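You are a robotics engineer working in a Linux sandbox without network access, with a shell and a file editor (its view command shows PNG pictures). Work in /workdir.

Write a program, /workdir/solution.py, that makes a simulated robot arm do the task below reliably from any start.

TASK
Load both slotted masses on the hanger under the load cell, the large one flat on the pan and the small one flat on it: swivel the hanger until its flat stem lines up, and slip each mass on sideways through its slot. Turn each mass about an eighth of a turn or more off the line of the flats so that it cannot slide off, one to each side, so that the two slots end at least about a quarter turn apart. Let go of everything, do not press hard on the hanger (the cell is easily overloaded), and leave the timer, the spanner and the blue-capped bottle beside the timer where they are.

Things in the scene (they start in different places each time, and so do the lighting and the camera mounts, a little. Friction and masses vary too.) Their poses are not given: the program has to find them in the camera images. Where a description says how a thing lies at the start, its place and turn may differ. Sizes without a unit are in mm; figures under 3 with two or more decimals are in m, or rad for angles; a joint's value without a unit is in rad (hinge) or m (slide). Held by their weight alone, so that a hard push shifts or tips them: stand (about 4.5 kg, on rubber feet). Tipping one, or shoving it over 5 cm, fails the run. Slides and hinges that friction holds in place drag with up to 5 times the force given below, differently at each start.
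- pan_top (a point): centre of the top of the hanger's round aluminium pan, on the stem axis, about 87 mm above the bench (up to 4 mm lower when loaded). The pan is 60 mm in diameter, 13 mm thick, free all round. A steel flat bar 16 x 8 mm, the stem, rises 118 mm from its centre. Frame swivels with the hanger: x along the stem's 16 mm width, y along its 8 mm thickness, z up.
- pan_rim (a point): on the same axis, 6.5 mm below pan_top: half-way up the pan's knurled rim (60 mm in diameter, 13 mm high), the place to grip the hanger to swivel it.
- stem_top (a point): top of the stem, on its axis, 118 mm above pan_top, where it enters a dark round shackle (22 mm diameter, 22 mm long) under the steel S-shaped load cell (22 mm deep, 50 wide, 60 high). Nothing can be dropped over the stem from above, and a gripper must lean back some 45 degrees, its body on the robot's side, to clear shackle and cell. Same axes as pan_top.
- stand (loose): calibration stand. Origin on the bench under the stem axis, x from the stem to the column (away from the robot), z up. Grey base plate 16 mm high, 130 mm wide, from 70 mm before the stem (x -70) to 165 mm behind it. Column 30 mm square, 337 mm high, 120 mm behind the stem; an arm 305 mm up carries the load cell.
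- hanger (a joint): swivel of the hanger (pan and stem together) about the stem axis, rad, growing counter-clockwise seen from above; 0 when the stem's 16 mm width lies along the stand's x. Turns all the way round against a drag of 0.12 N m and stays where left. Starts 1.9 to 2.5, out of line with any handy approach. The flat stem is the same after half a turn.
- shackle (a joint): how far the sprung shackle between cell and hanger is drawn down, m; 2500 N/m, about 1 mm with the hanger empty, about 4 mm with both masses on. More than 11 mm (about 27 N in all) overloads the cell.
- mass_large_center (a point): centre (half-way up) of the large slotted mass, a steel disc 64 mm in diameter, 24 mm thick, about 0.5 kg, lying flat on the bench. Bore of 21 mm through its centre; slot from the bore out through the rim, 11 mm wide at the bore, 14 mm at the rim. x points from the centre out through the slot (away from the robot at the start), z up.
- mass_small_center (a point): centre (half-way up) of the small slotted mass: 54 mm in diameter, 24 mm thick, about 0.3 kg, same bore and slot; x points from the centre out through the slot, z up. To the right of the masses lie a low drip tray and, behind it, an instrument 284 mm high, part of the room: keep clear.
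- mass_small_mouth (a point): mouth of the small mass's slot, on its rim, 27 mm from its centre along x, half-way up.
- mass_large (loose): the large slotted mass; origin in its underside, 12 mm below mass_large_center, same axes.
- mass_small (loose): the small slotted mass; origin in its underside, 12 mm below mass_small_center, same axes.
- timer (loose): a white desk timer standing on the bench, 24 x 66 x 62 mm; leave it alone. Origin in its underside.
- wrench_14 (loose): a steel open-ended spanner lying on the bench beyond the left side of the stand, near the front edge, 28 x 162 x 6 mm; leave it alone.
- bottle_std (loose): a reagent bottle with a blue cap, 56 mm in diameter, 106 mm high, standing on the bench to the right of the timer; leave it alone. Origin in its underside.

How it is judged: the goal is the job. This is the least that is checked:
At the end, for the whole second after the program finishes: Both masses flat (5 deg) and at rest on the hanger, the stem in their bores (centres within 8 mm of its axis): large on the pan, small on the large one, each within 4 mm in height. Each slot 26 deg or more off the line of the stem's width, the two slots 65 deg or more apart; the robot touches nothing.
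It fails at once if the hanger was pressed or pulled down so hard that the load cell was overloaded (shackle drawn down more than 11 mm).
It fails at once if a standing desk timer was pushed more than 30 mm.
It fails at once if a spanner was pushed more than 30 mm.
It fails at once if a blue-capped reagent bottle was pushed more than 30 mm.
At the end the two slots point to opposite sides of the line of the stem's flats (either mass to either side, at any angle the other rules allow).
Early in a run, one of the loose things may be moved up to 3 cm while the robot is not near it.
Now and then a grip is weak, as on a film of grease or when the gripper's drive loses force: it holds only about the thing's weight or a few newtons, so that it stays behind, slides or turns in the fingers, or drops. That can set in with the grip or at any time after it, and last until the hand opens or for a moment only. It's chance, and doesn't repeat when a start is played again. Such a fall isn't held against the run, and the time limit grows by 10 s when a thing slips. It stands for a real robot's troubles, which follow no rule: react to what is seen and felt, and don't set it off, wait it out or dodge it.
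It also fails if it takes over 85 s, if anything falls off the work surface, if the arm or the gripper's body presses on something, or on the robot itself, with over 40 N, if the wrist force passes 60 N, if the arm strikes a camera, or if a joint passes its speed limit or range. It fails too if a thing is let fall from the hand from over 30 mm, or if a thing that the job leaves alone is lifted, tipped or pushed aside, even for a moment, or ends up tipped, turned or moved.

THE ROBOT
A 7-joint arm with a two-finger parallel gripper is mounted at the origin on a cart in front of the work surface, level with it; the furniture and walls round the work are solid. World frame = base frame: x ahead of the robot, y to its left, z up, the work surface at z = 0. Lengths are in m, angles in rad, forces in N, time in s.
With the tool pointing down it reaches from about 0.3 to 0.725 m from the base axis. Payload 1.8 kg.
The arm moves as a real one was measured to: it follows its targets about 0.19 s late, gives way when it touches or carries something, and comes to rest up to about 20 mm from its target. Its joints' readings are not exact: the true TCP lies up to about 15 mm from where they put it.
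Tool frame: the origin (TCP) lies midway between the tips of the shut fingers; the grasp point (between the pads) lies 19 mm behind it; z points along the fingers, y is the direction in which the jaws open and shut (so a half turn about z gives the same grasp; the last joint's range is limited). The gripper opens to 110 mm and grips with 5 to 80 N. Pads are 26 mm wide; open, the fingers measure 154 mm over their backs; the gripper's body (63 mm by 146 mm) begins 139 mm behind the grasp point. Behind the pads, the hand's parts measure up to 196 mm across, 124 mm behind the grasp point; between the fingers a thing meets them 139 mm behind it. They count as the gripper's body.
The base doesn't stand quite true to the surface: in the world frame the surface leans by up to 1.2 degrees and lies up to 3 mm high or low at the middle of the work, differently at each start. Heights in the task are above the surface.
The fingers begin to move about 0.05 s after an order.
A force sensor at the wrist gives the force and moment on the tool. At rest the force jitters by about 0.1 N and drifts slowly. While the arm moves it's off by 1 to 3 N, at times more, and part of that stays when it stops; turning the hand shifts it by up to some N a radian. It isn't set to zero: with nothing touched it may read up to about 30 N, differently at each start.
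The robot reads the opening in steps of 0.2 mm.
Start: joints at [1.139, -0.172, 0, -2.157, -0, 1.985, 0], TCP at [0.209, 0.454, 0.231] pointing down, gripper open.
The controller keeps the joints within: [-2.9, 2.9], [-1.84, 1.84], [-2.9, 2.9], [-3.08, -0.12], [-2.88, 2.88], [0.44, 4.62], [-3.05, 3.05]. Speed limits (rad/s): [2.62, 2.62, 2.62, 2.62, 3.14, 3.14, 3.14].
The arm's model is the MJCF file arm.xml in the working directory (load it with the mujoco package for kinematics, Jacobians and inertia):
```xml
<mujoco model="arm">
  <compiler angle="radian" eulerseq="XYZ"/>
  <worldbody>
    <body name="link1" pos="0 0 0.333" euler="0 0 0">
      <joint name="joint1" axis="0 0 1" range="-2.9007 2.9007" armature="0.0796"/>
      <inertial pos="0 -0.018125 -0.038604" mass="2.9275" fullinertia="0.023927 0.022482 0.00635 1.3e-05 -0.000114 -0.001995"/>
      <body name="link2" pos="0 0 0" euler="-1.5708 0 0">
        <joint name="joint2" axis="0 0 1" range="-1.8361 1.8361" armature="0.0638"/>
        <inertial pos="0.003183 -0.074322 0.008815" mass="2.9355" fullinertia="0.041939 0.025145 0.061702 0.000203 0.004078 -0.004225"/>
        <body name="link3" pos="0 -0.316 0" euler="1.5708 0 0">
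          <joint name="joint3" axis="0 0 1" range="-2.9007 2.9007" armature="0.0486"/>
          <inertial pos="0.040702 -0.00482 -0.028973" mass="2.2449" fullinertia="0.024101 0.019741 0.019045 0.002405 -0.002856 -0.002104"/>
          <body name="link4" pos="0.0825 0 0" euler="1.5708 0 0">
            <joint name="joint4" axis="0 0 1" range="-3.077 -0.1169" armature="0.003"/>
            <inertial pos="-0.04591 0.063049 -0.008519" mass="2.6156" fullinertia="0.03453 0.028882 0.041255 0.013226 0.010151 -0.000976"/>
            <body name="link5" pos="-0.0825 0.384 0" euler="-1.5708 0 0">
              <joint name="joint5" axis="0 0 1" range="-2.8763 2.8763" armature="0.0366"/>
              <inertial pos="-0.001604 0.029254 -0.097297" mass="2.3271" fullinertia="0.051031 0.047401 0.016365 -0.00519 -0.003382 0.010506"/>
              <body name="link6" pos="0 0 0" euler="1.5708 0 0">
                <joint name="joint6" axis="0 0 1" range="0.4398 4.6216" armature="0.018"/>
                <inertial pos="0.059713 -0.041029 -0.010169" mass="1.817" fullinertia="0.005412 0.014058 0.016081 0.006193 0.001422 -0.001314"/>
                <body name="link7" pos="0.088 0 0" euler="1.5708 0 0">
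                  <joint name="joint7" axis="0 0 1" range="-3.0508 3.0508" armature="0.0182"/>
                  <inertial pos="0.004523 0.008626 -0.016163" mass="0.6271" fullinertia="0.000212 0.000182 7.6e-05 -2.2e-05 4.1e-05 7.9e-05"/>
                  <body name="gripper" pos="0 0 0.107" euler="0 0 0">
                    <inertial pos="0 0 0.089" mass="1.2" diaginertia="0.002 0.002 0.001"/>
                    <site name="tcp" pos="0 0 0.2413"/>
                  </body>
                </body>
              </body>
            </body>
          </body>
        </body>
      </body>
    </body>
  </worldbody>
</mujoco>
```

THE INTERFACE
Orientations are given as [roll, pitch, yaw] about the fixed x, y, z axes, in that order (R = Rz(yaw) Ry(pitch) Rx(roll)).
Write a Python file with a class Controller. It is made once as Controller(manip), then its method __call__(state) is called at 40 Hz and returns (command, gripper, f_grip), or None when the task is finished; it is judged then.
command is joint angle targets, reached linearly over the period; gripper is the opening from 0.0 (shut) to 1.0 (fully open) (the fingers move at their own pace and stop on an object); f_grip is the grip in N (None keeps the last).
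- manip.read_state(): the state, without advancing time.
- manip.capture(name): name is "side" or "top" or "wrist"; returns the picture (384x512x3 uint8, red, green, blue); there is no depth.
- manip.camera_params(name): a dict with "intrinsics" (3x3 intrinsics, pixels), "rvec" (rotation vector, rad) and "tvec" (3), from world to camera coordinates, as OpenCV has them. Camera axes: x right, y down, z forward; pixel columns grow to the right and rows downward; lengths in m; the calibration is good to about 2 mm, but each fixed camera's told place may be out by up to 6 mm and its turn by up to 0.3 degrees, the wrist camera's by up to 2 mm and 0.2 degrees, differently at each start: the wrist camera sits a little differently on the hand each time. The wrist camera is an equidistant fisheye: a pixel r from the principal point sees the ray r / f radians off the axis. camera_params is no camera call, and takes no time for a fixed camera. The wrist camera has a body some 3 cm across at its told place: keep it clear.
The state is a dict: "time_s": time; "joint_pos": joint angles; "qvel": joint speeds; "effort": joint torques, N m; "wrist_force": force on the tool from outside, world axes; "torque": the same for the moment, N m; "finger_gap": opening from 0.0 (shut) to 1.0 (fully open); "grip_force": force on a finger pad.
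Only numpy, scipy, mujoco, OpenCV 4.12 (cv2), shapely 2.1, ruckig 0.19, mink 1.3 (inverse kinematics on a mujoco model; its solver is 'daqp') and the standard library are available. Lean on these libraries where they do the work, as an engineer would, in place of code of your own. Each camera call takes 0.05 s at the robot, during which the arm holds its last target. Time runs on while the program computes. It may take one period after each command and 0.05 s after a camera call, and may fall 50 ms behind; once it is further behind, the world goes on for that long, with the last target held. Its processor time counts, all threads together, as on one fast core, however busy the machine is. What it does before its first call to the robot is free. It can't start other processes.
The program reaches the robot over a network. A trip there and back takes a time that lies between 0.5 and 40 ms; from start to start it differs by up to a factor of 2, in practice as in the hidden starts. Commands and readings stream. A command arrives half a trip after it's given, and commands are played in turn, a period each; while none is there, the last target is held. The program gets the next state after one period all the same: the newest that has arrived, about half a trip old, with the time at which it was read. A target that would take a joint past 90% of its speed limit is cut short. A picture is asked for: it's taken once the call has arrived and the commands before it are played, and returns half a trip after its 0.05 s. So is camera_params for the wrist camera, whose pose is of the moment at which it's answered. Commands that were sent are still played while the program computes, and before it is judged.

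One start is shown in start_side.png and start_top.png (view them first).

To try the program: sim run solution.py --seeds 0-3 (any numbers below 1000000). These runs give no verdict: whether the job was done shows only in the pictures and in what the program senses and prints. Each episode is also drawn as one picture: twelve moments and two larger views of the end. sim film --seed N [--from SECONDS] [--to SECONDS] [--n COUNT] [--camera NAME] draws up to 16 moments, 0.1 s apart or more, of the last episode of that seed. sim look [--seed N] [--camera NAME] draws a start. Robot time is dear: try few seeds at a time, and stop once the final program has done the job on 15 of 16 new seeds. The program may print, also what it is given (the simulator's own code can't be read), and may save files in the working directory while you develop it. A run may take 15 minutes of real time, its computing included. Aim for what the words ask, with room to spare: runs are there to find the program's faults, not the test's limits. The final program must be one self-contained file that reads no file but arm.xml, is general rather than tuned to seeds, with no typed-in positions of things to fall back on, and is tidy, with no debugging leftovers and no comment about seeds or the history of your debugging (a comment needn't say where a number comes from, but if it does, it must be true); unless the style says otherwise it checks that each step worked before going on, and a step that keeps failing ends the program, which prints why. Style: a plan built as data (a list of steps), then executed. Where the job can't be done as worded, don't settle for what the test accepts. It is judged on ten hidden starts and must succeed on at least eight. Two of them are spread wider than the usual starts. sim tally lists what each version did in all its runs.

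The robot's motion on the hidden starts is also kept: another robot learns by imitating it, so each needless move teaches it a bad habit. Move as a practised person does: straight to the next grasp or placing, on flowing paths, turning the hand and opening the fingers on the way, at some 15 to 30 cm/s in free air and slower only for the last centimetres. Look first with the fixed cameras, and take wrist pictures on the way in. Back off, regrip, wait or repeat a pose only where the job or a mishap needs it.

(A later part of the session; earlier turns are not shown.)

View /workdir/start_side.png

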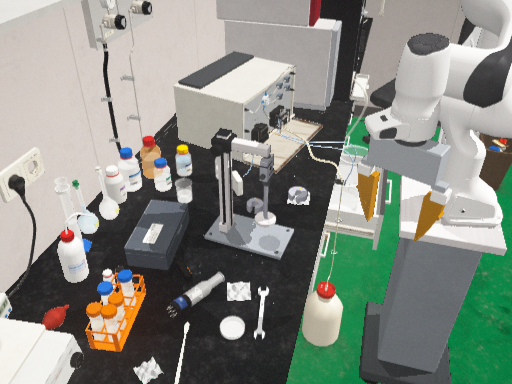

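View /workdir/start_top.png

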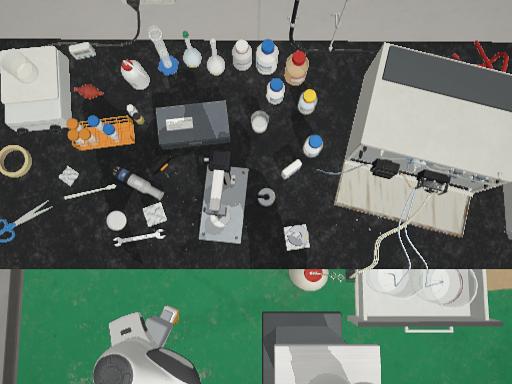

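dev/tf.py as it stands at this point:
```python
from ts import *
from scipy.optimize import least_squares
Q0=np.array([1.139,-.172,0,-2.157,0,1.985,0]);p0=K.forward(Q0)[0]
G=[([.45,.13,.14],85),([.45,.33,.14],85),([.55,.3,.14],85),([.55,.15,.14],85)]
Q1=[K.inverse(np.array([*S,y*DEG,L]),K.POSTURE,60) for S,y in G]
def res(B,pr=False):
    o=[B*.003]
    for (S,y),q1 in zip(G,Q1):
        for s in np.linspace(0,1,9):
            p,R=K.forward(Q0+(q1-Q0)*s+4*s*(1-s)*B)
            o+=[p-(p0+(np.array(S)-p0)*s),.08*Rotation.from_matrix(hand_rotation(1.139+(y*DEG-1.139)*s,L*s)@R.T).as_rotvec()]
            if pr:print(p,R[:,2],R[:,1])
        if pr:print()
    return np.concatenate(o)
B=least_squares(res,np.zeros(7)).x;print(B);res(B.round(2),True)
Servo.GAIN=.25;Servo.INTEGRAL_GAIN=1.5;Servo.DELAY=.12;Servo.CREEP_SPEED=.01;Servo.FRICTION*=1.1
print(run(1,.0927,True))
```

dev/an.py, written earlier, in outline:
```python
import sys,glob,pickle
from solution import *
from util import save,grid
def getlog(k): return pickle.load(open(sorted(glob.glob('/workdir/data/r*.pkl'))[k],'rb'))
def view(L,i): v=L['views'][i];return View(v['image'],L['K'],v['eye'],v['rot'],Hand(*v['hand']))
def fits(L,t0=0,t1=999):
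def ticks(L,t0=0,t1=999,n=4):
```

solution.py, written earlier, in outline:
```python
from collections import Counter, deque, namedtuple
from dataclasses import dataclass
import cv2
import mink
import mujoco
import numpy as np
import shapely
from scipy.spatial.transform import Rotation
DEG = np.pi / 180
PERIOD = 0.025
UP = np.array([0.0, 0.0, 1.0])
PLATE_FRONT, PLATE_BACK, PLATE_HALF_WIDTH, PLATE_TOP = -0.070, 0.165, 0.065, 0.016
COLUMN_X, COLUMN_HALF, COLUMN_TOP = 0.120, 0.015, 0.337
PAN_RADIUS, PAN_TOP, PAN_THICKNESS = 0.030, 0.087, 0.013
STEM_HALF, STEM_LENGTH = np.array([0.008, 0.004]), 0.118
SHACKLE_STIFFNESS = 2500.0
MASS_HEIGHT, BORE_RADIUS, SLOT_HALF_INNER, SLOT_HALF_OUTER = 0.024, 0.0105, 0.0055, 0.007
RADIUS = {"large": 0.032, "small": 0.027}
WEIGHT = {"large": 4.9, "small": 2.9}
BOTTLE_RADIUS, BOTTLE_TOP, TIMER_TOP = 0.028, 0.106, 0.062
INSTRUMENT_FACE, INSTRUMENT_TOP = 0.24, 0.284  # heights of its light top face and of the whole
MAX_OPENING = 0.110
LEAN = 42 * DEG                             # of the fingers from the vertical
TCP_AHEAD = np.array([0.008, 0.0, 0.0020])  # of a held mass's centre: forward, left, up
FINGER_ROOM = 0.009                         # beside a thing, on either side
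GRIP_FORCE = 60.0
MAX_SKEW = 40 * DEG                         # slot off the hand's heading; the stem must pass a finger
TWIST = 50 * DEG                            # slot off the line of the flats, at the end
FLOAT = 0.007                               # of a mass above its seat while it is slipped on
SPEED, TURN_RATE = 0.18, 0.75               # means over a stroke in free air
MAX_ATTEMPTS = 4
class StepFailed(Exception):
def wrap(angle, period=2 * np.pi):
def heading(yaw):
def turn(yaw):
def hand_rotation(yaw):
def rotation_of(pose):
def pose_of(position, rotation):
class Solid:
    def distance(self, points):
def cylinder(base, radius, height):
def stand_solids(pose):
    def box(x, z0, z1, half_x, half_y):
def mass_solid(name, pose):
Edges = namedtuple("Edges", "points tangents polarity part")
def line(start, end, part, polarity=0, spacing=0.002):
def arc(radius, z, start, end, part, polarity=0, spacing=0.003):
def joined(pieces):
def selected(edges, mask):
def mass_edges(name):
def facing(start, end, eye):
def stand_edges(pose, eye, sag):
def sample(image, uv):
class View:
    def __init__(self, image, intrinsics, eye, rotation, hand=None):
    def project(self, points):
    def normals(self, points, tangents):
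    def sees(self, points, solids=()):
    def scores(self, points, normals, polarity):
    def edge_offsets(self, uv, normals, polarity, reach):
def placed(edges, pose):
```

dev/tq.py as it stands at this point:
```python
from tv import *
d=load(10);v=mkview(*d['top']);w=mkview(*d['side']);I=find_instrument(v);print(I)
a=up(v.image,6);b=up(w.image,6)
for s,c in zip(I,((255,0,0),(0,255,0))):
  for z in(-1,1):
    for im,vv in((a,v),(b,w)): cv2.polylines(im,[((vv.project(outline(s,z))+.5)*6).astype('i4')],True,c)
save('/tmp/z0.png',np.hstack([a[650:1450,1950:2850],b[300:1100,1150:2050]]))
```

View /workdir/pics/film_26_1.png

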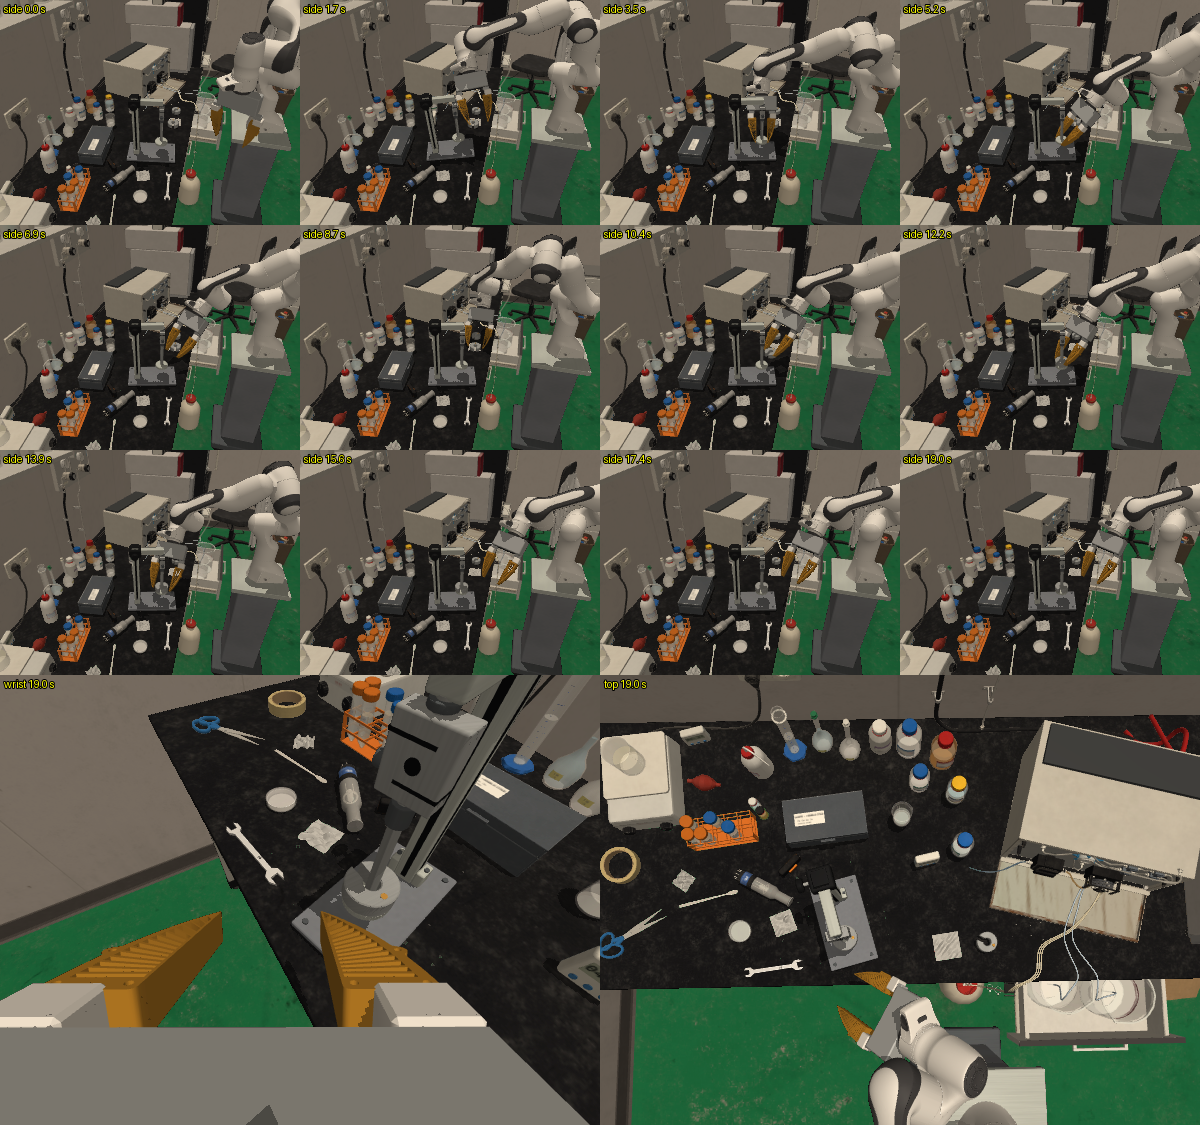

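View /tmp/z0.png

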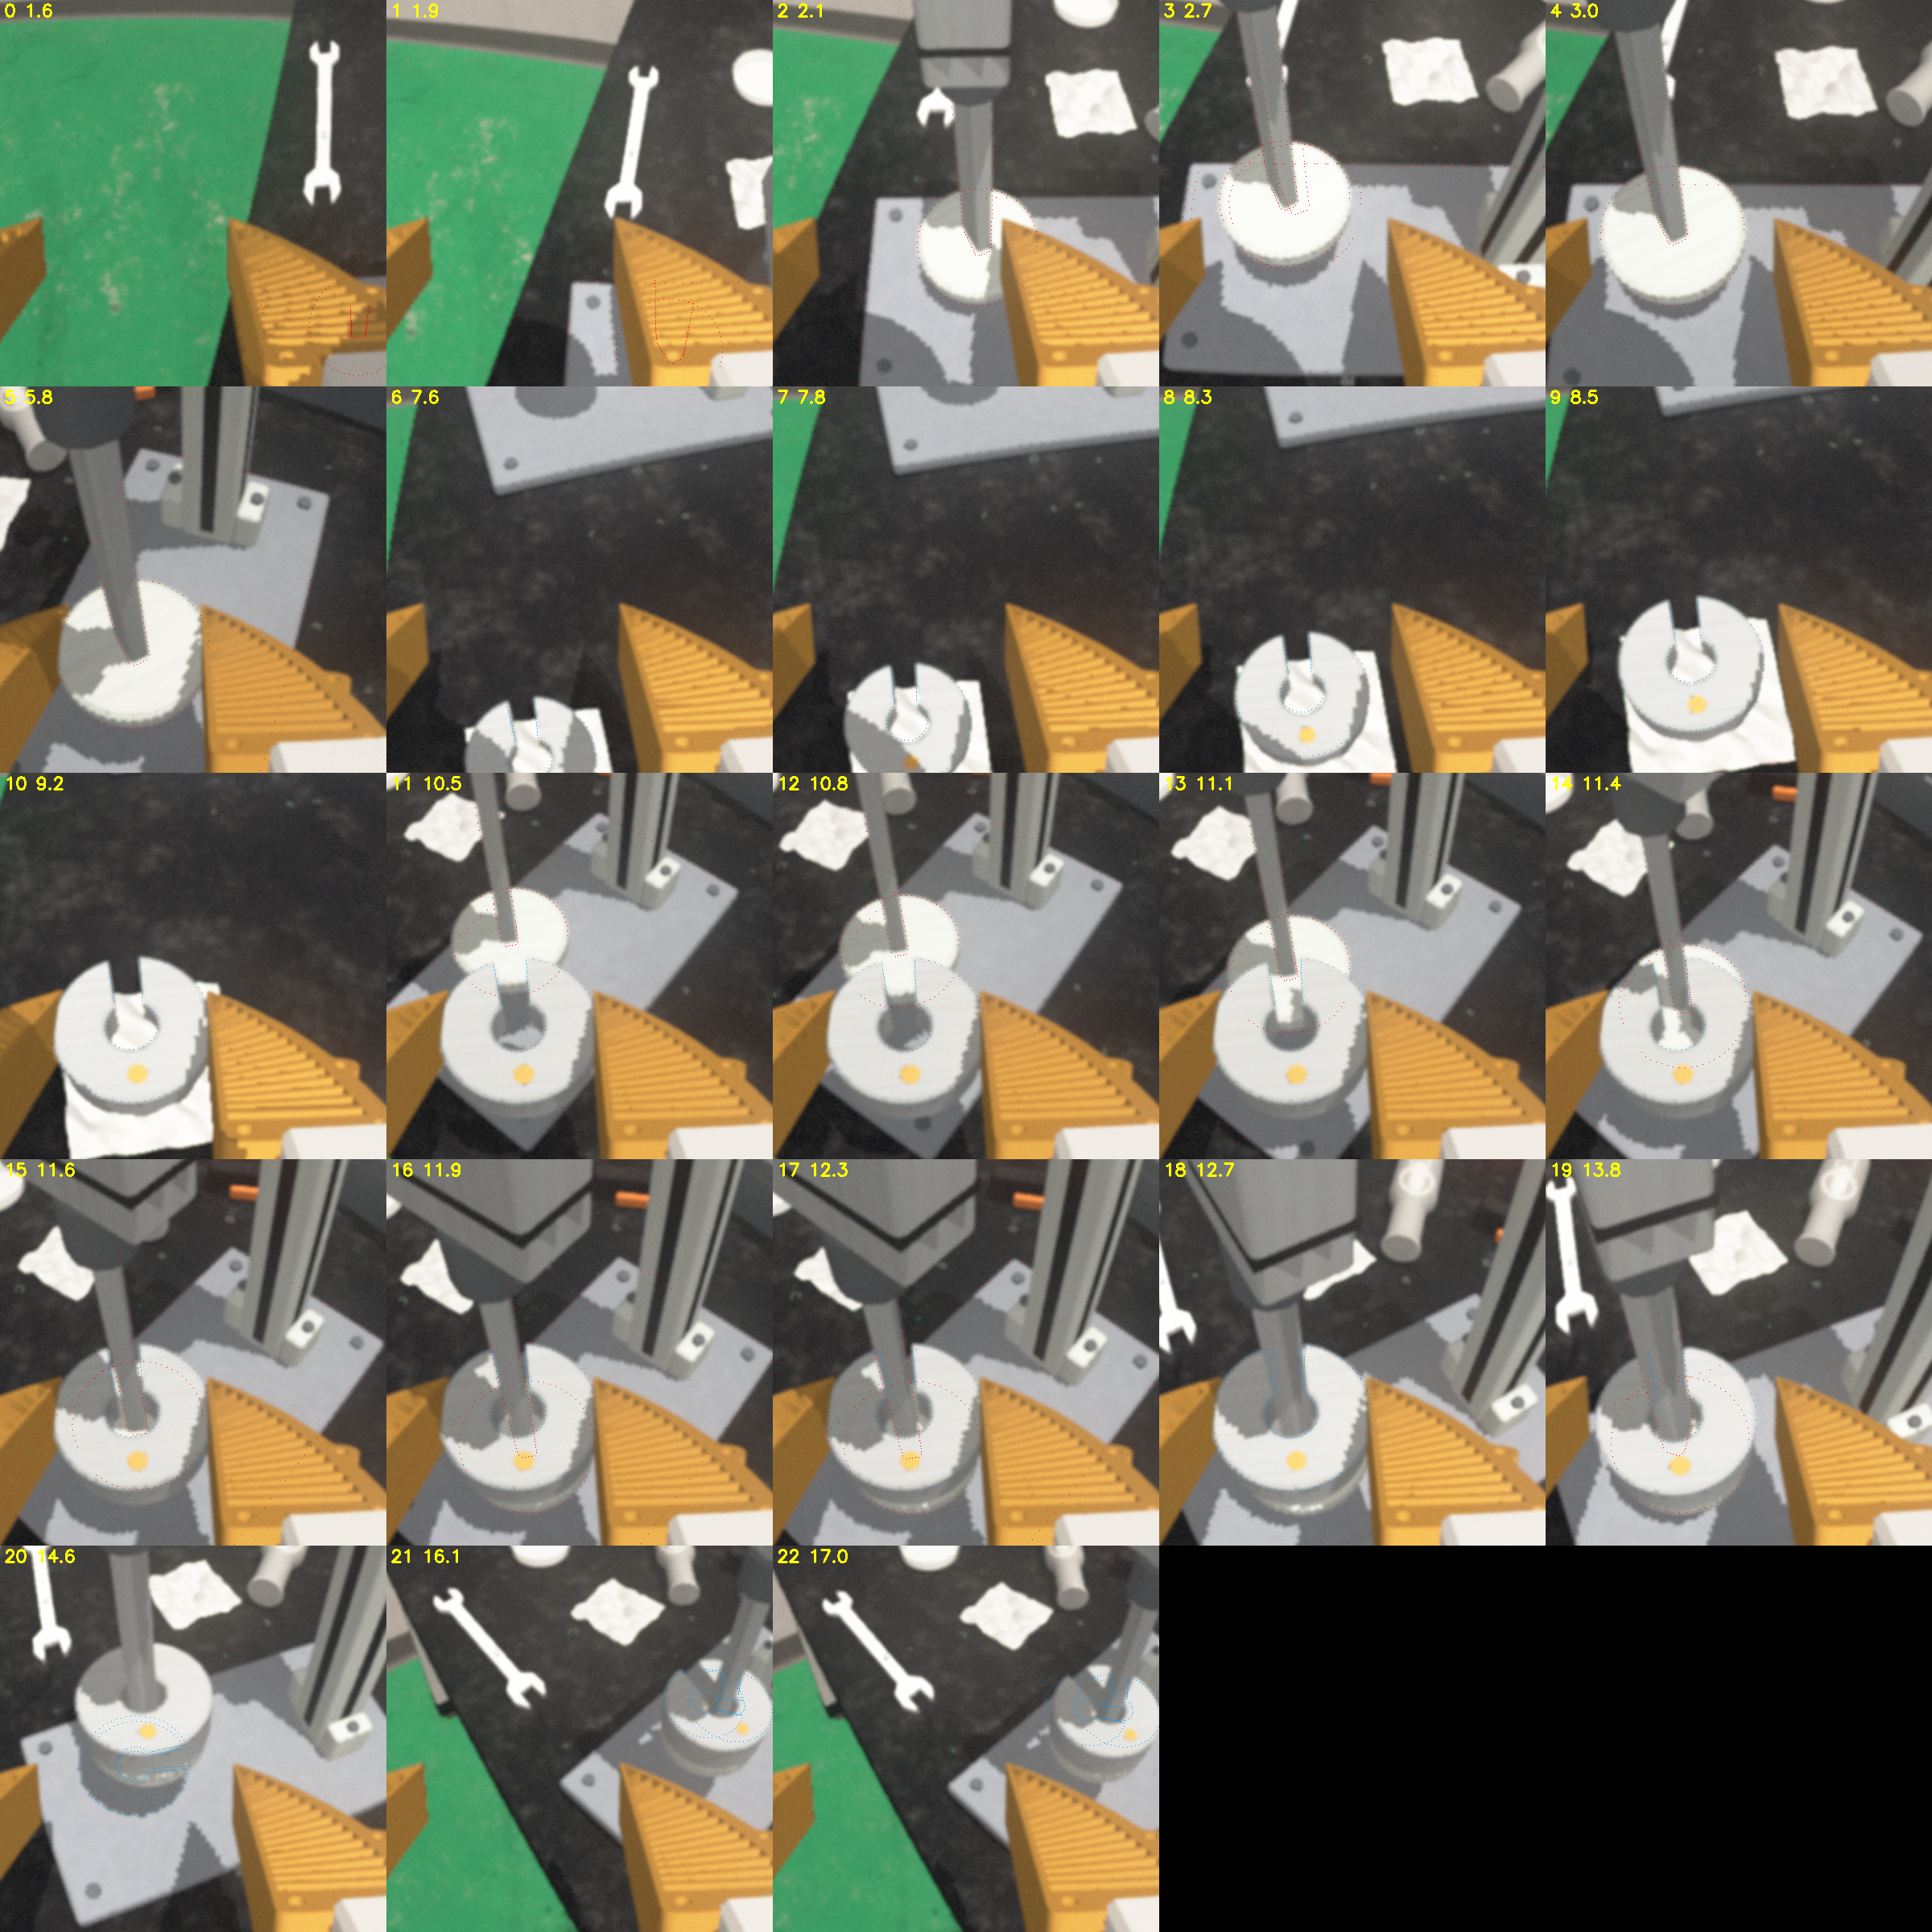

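```bash
cd /workdir/dev; cat > tf.py <<'E'
import os,sys;os.chdir('/workdir');sys.path.insert(0,'.')
from solution import *
np.set_printoptions(precision=2,suppress=True,linewidth=200)
K=Kinematics();Q0=np.array([1.139,-.172,0,-2.157,0,1.985,0])
c,r=hand_spheres(.078);c=(c-TCP_AHEAD)@hand_rotation(0.)
def test(S,sy,back,bear,yaw0,ov,hy,pr=False):
    st=np.array([*S,0,sy*DEG,0,0,0]);so=list(stand_solids(st).values())
    stage=np.r_[st[:3]-back*heading(bear*DEG)+UP*.13,yaw0*DEG];hover=np.r_[st[:3]-.085*heading(hy*DEG)+UP*.12,hy*DEG]
    q=K.inverse(stage,K.POSTURE,40);off=Q0-q;T=max(2,abs(off).max()/1.1);P=Path(stage);m=1;Q=[];X=[];started=False
    for t in np.arange(0,T+1,.05):
        P.time=t
        if t>ov*T and not started: P.move(hover,(1-ov)*T+.4);started=True
        q=K.inverse(P.at(),q);d=smooth_step(t/T);w=q+(1-d)*(off+4*d*Robot.FIRST_MOVE_BOW);p,R=K.forward(w);Q.append(w);X.append(p)
        m=min(m,min((s.distance(p+c@R.T)-r).min() for s in so))
    X=np.array(X);v=np.linalg.norm(np.diff(X,axis=0),axis=1)/.05
    if pr:print(np.c_[X[1:],v][::4])
    return np.array([m*1e3,X[:,2].min(),v.sum()*.05/np.linalg.norm(X[-1]-X[0]),v.max(),abs(np.diff(Q,axis=0)).max()/.05,abs(np.array(Q)[:,0]).max()])
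for par in ((.16,45,55,.45,75),(.16,60,65,.5,75),(.18,50,60,.45,80),(.16,50,60,.45,90)):
    print(par)
    for S in ((.43,.2),(.43,.44),(.47,.41),(.5,.35),(.6,.2),(.6,.44)): print('  ',S,test(S,-10,*par),test(S,15,*par)[0])
test((.5,.35),0,.16,50,60,.45,80,True)
E
python tf.py
cat > cal.py <<'E'
from an import *
import solution as so
def resid(L,kinds):
  acc={}
  for i,k,p,s,sup,e in L['fits']:
    if k not in kinds or e['search'] or min(sup.values(),default=0)<.3: continue
    v=view(L,i)
    if k=='stand':
        E=stand_edges(p,v.eye,e['sag']);P,T=placed(E,p);S=stand_solids(p);m=v.sees(P,[mass_solid(*x) for x in e['masses'].items()])
        m&=np.where(E.part=='plate',v.sees(P,[S[a] for a in('column','foot','pan','stem')]),True)&np.where(E.part=='pan',v.sees(P,[S['stem']]),True)
    else: E=mass_edges(k);P,T=placed(E,p);m=v.sees(P,[stand_solids(e['stand'])['stem']])
    n=v.normals(P,T);o,st=v.edge_offsets(v.project(P),n,E.polarity,2.5);mm=o*np.linalg.norm(P-v.eye,axis=1)/v.focal*1e3
    for j in np.where(m&(st>6))[0]:
        part=str(E.part[j]);sg=-1
        if part=='plate': part+=str(E.tangents[j].round().astype(int)[:2])
        if part=='pan': part+=' top' if E.points[j,2]>PAN_TOP-.008 else ' bottom'
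        if part=='stem':
            ax=v.project(p[:3]+rotation_of(p)@(E.points[j]*UP));sg=-np.sign((ax-v.project(P[j]))@n[j]);part+=' low' if E.points[j,2]<PAN_TOP+.04 else ' high'
        acc.setdefault((k,part),[]).append(sg*mm[j])
  return acc
if __name__=='__main__':
  A={}
  for k in sys.argv[1:]:
    L=getlog(int(k))
    for a,b in resid(L,('stand','large','small')).items(): A.setdefault(a,[]).extend(b)
    for i,kind,p,s,sup,e in L['fits']:
        if kind!='stand' and sup.get('slot',0)>.85 and i%4==0:
            v=view(L,i);g=np.arange(-.008,.008,.0003);X,Y=np.meshgrid(g-(RADIUS[kind]+BORE_RADIUS)/2,g);c=sample(v.image,v.project(p[:3]+np.dstack([X,Y,X*0+.024])@rotation_of(p).T)).astype(float);y=np.clip(c[...,1]-c[...,2]-30,0,30)
            print(kind,np.array([(X*y).sum()/y.sum(),(Y*y).sum()/y.sum(),np.sqrt((y>15).sum()/np.pi)*.0003])*1e3)
  for a,b in A.items(): print(a,len(b),'outward %.2f +- %.2f'%(np.median(b),np.std(b)))
E
python cal.py -1; python -c "
from an import *
L=getlog(-1);o=[]
for i in (3,4,5,11):
    v=view(L,i);p=[f for f in L['fits'] if f[0]==i][-1][2];k=8;im=cv2.resize(v.image,None,fx=k,fy=k,interpolation=cv2.INTER_CUBIC)
    for u in v.project(placed(stand_edges(p,v.eye,0),p)[0]): cv2.circle(im,tuple(((u+.5)*k-.5).round().astype(int).tolist()),2,(255,0,0),-1)
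    u=(v.project(p[:3]+UP*.087)*k).astype(int);o.append(im[u[1]-450:u[1]+450,u[0]-450:u[0]+450])
save('/tmp/z0.png',grid(o,2))"
```

View /tmp/z0.png

```text
(0.16, 45, 55, 0.45, 75)
   (0.43, 0.2) [-54.7    0.07   9.97   3.83   7.08   2.  ] -54.092400846714625
   (0.43, 0.44) [-10.5    0.12   3.08   0.54   2.09   2.22] -8.75
   (0.47, 0.41) [-10.5    0.12   2.72   0.62   2.3    2.27] -8.75
   (0.5, 0.35) [9.63 0.12 1.54 0.51 1.77 1.35] 16.90089079783045
   (0.6, 0.2) [59.87  0.11  1.09  0.44  2.26  1.82] 64.20499123968837
   (0.6, 0.44) [64.21  0.12  1.11  0.41  2.1   2.16] 64.20519192191244
(0.16, 60, 65, 0.5, 75)
   (0.43, 0.2) [-49.62   0.08   1.29   0.49   2.33   1.91] -50.0
   (0.43, 0.44) [-2.44  0.12  1.86  0.44  1.79  1.43] 2.3352995532902354
   (0.47, 0.41) [50.48  0.07  1.46  0.32  2.38  2.42] 59.1839815528233
   (0.5, 0.35) [39.92  0.09  1.3   0.33  2.36  2.2 ] 50.3006823611011
   (0.6, 0.2) [28.16  0.12  1.06  0.42  2.11  1.6 ] 34.50184592683212
   (0.6, 0.44) [64.21  0.12  1.06  0.37  2.03  1.96] 64.20519189923323
(0.18, 50, 60, 0.45, 80)
   (0.43, 0.2) [-60.     0.07   7.71   4.77   7.34   2.  ] -57.766845002278934
   (0.43, 0.44) [-10.25   0.12   3.28   0.63   2.1    2.34] -8.75
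   (0.47, 0.41) [17.62  0.12  1.67  0.49  1.75  1.4 ] 26.07527414892967
   (0.5, 0.35) [46.03  0.06  1.43  0.38  2.47  2.35] 55.077556769334834
   (0.6, 0.2) [53.13  0.12  1.09  0.41  2.18  1.71] 58.50828520457501
   (0.6, 0.44) [64.21  0.12  1.11  0.4   2.14  2.11] 64.20545788933326
(0.16, 50, 60, 0.45, 90)
   (0.43, 0.2) [-60.     0.07   9.77   3.82   6.93   1.99] -60.0
   (0.43, 0.44) [-10.5    0.11   4.09   0.66   6.01   2.41] -10.488699525915058
   (0.47, 0.41) [5.99 0.12 1.69 0.51 2.19 1.73] 12.301465033261238
   (0.5, 0.35) [47.61  0.07  1.36  0.38  2.43  2.31] 55.17538223235155
   (0.6, 0.2) [45.77  0.12  1.07  0.44  2.18  1.72] 52.78386239847237
   (0.6, 0.44) [64.21  0.12  1.08  0.41  2.08  2.06] 64.205585981508
[[0.21 0.45 0.23 0.  ]
 [0.21 0.45 0.22 0.07]
 [0.21 0.44 0.2  0.21]
 [0.21 0.41 0.14 0.34]
 [0.22 0.37 0.09 0.32]
 [0.26 0.33 0.07 0.27]
 [0.31 0.31 0.08 0.35]
 [0.38 0.29 0.11 0.34]
 [0.43 0.27 0.13 0.24]
 [0.46 0.26 0.13 0.13]
 [0.48 0.27 0.12 0.08]
 [0.48 0.27 0.12 0.03]
 [0.49 0.27 0.12 0.  ]
 [0.49 0.27 0.12 0.  ]
 [0.49 0.27 0.12 0.  ]]
large [-21.7  -0.2   3.8]
large [-20.4   1.    3.8]
('stand', 'plate[ 0 -1]') 2 outward 0.29 +- 0.01
('stand', 'plate[0 1]') 85 outward 0.04 +- 0.16
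('stand', 'plate[-1  0]') 154 outward -0.04 +- 0.26
('stand', 'pan top') 162 outward 0.02 +- 0.32
('stand', 'pan bottom') 12 outward -0.47 +- 0.62
('stand', 'stem low') 120 outward -0.16 +- 0.40
('stand', 'stem high') 268 outward -0.02 +- 0.34
('stand', 'stem foot') 49 outward -0.55 +- 0.64
('stand', 'plate[1 0]') 50 outward -0.02 +- 0.16
('large', 'rim') 238 outward -0.00 +- 0.39
('large', 'bore') 236 outward -0.08 +- 0.33
('large', 'slot') 247 outward 0.10 +- 0.39
```

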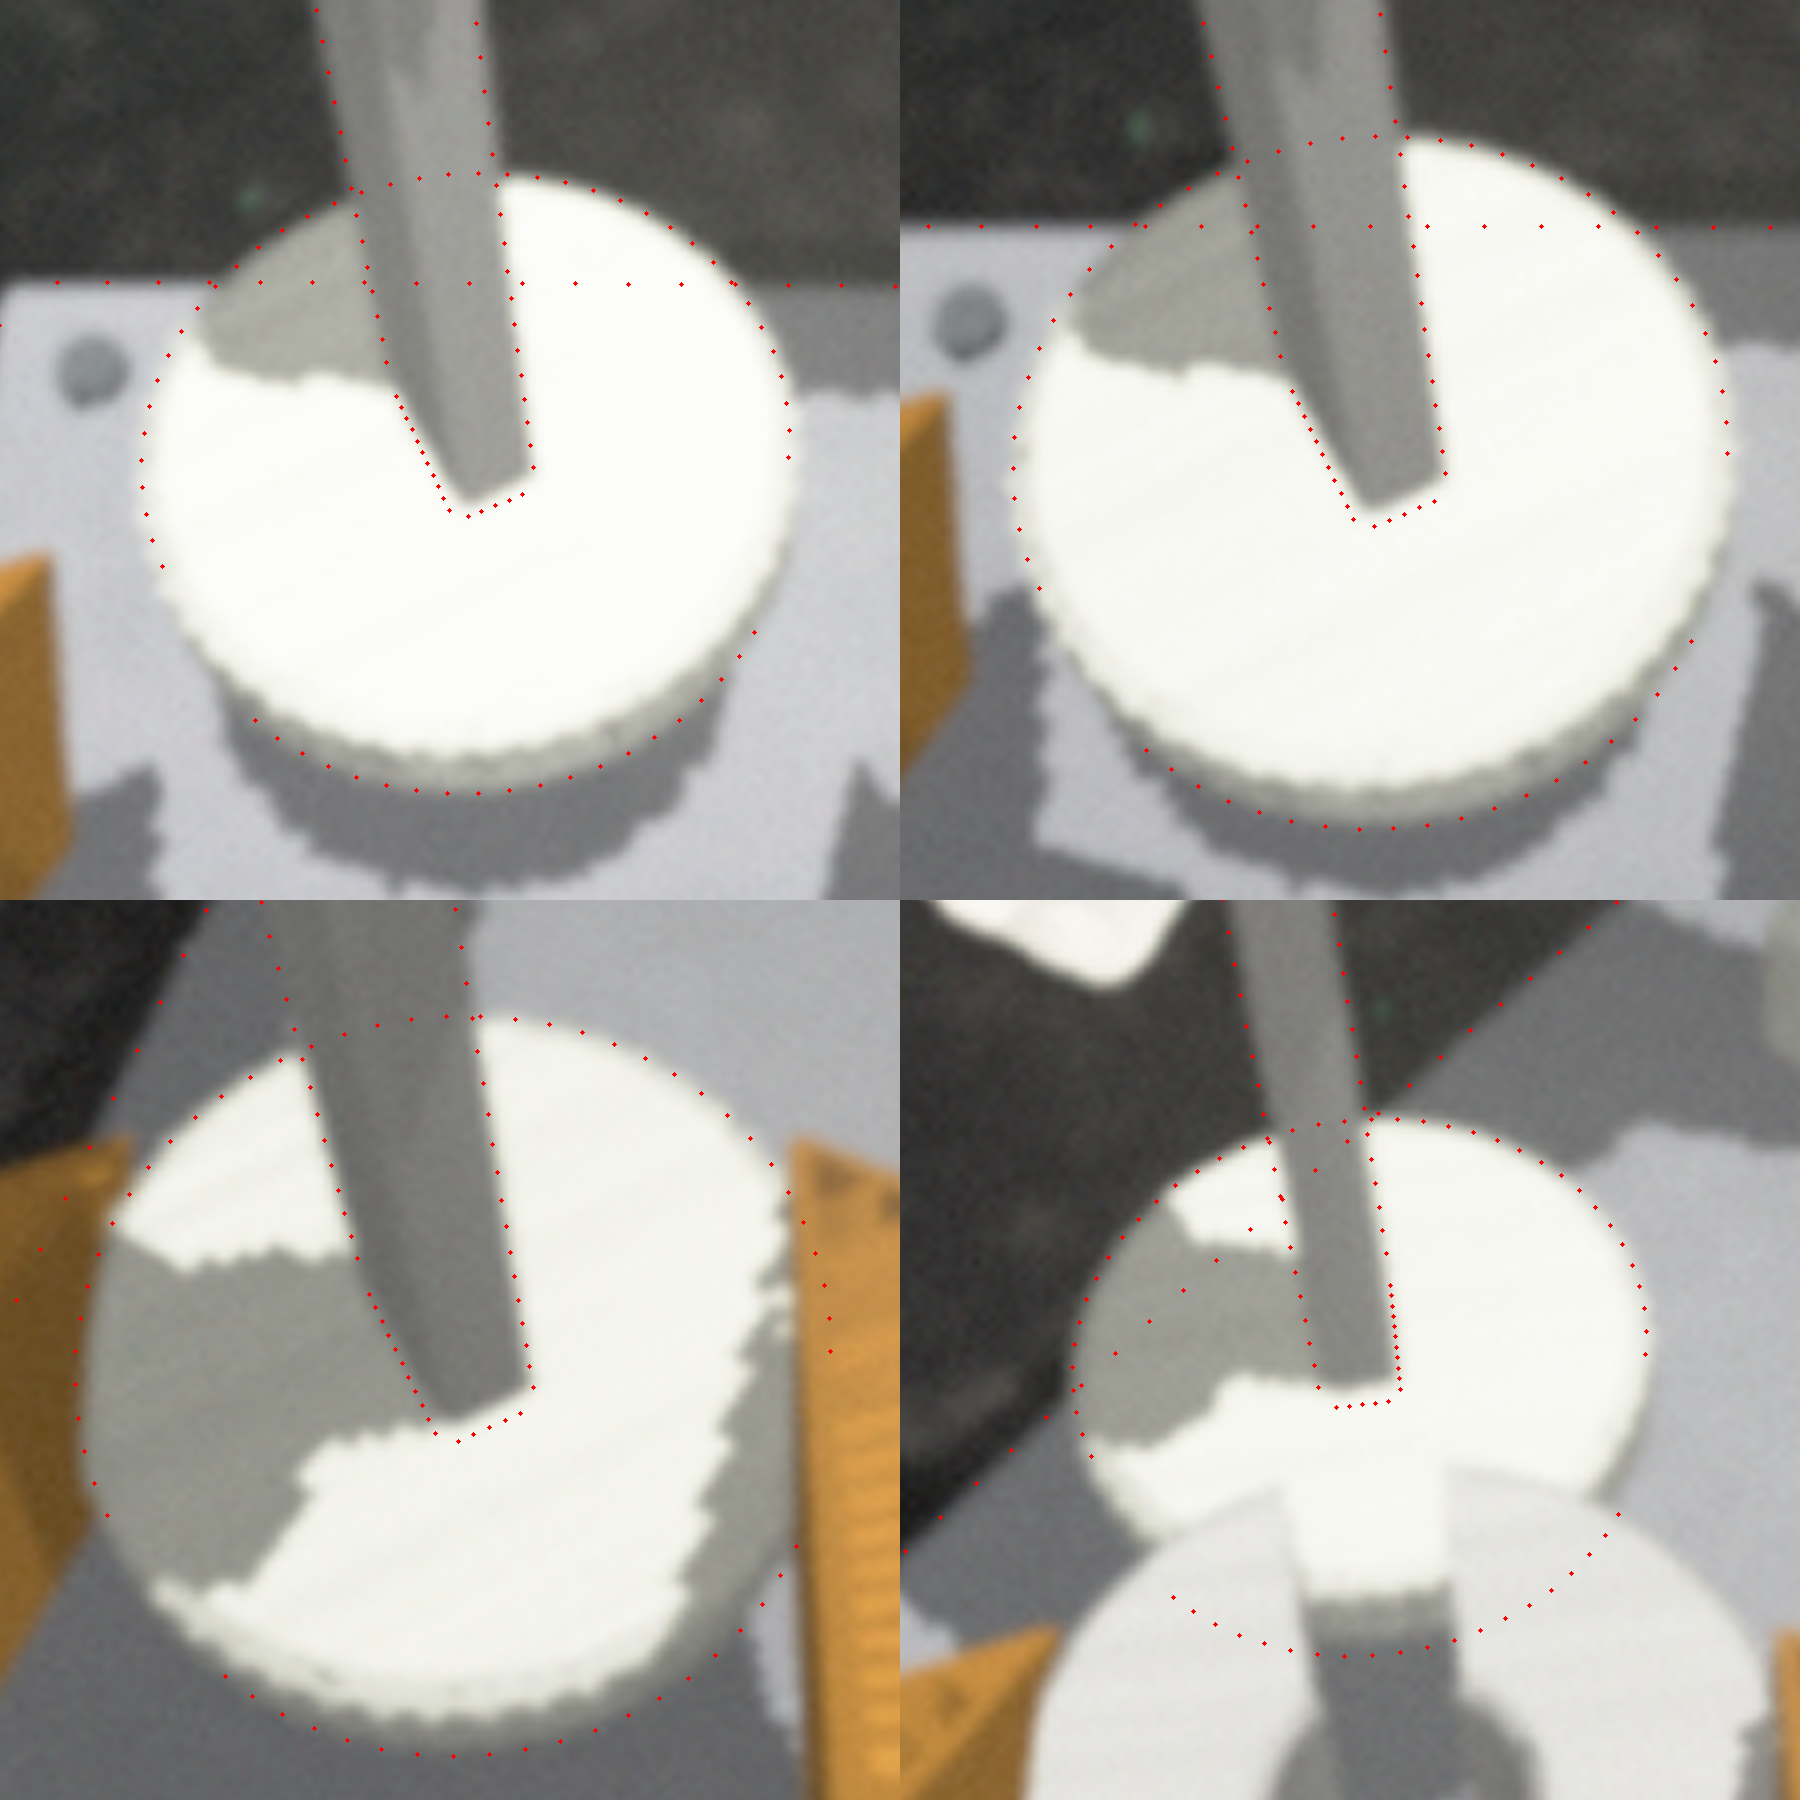

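```bash
cd /workdir/dev; cat > tf.py <<'E'
import os,sys,time;os.chdir('/workdir');sys.path.insert(0,'.')
from solution import *
from scipy.optimize import least_squares
np.set_printoptions(precision=2,suppress=True,linewidth=200)
K=Kinematics();Q0=np.array([1.139,-.172,0,-2.157,0,1.985,0])
c,r=hand_spheres(.078);c=(c-TCP_AHEAD)@hand_rotation(0.)
def bowed(start,end,bow,s): return start+(end-start)*s+4*s*(1-s)*(bow[:7]+(2*s-1)*bow[7:])
def test(S,sy,hy,pr=False):
    st=np.array([*S,0,sy*DEG,0,0,0]);so=[v for k,v in stand_solids(st).items() if k in('head','cell','pan','stem','plate')]
    hover=np.r_[st[:3]-.085*heading(hy*DEG)+UP*.12,hy*DEG];t0=time.time()
    q1=K.inverse(hover,K.POSTURE,40);s=np.linspace(0,1,9)[1:-1,None]
    def pts(Q):
        F=[K.forward(q) for q in Q];p=np.array([f[0] for f in F]);R=np.array([f[1] for f in F]);return p,R,p[:,None]+c@R.transpose(0,2,1)
    p,R,P=pts([Q0,q1]);marks=[0,3,5,-1,-8,-15];st_=P[0,marks]+s[...,None]*(P[1,marks]-P[0,marks])
    def res(b):
        p,R,P=pts(bowed(Q0,q1,b,s));room=np.min([(x.distance(P)-r).min(1) for x in so],0)
        return np.r_[(P[:,marks]-st_).ravel(),10*shortfall(room,.05),.1*b]
    o=least_squares(res,np.zeros(14),max_nfev=8);dt=time.time()-t0
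    T=max(2,abs(Q0-q1).max()/1.1);Q=bowed(Q0,q1,o.x,smooth_step(np.arange(0,T+.01,.05)/T)[:,None]);X,R,P=pts(Q);v=np.linalg.norm(np.diff(X,axis=0),axis=1)/.05
    if pr:print(np.c_[X[1:],v,R[1:,:,2]][::4])
    return np.array([min((x.distance(P)-r).min() for x in so)*1e3,X[:,2].min(),v.sum()*.05/np.linalg.norm(X[-1]-X[0]),v.max(),abs(np.diff(Q,axis=0)).max()/.05,abs(Q[:,0]).max(),dt])
for hy in (70,85):
    for S in ((.42,.2),(.42,.44),(.47,.41),(.5,.35),(.6,.2),(.6,.44)): print('  ',S,test(S,-10,hy),test(S,15,hy)[0])
test((.47,.41),0,75,True)
E
python tf.py
```

```text
   (0.42, 0.2) [13.64  0.06  1.33  0.65  2.93  1.9   0.04] 8.528141919963165
   (0.42, 0.44) [42.83  0.07  1.76  0.48  2.93  2.62  0.04] 33.04168831808843
   (0.47, 0.41) [40.04  0.08  1.27  0.36  2.7   2.22  0.04] 41.61672478549403
   (0.5, 0.35) [38.24  0.08  1.18  0.36  2.46  2.01  0.03] 37.35319384846309
   (0.6, 0.2) [44.31  0.12  1.02  0.43  2.55  1.27  0.04] 44.259521258429196
   (0.6, 0.44) [62.13  0.12  1.03  0.41  2.17  1.66  0.05] 62.12691869632251
   (0.42, 0.2) [-42.     0.08   1.64   0.8    2.     1.58   0.04] 31.0102378593805
   (0.42, 0.44) [39.44  0.11  1.52  0.43  3.31  2.23  0.04] 41.00187330949822
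   (0.47, 0.41) [39.77  0.12  1.05  0.3   2.59  1.9   0.04] 36.36614192549249
   (0.5, 0.35) [38.2   0.12  1.08  0.32  2.61  1.64  0.04] 30.989804378664157
   (0.6, 0.2) [43.93  0.12  1.02  0.48  2.28  1.14  0.04] 46.3348380413948
   (0.6, 0.44) [57.32  0.12  1.01  0.4   2.12  1.36  0.04] 57.317984380531854
[[ 0.21  0.45  0.23  0.    0.    0.   -1.  ]
 [ 0.21  0.45  0.22  0.1   0.01  0.   -1.  ]
 [ 0.23  0.43  0.2   0.18  0.06  0.04 -1.  ]
 [ 0.26  0.42  0.19  0.14  0.08  0.15 -0.99]
 [ 0.29  0.42  0.19  0.17  0.02  0.31 -0.95]
 [ 0.32  0.41  0.18  0.27 -0.13  0.44 -0.89]
 [ 0.34  0.37  0.12  0.32 -0.26  0.51 -0.82]
 [ 0.36  0.35  0.09  0.24 -0.18  0.58 -0.79]
 [ 0.42  0.34  0.1   0.28  0.03  0.63 -0.77]
 [ 0.45  0.34  0.12  0.11  0.16  0.65 -0.75]]
```

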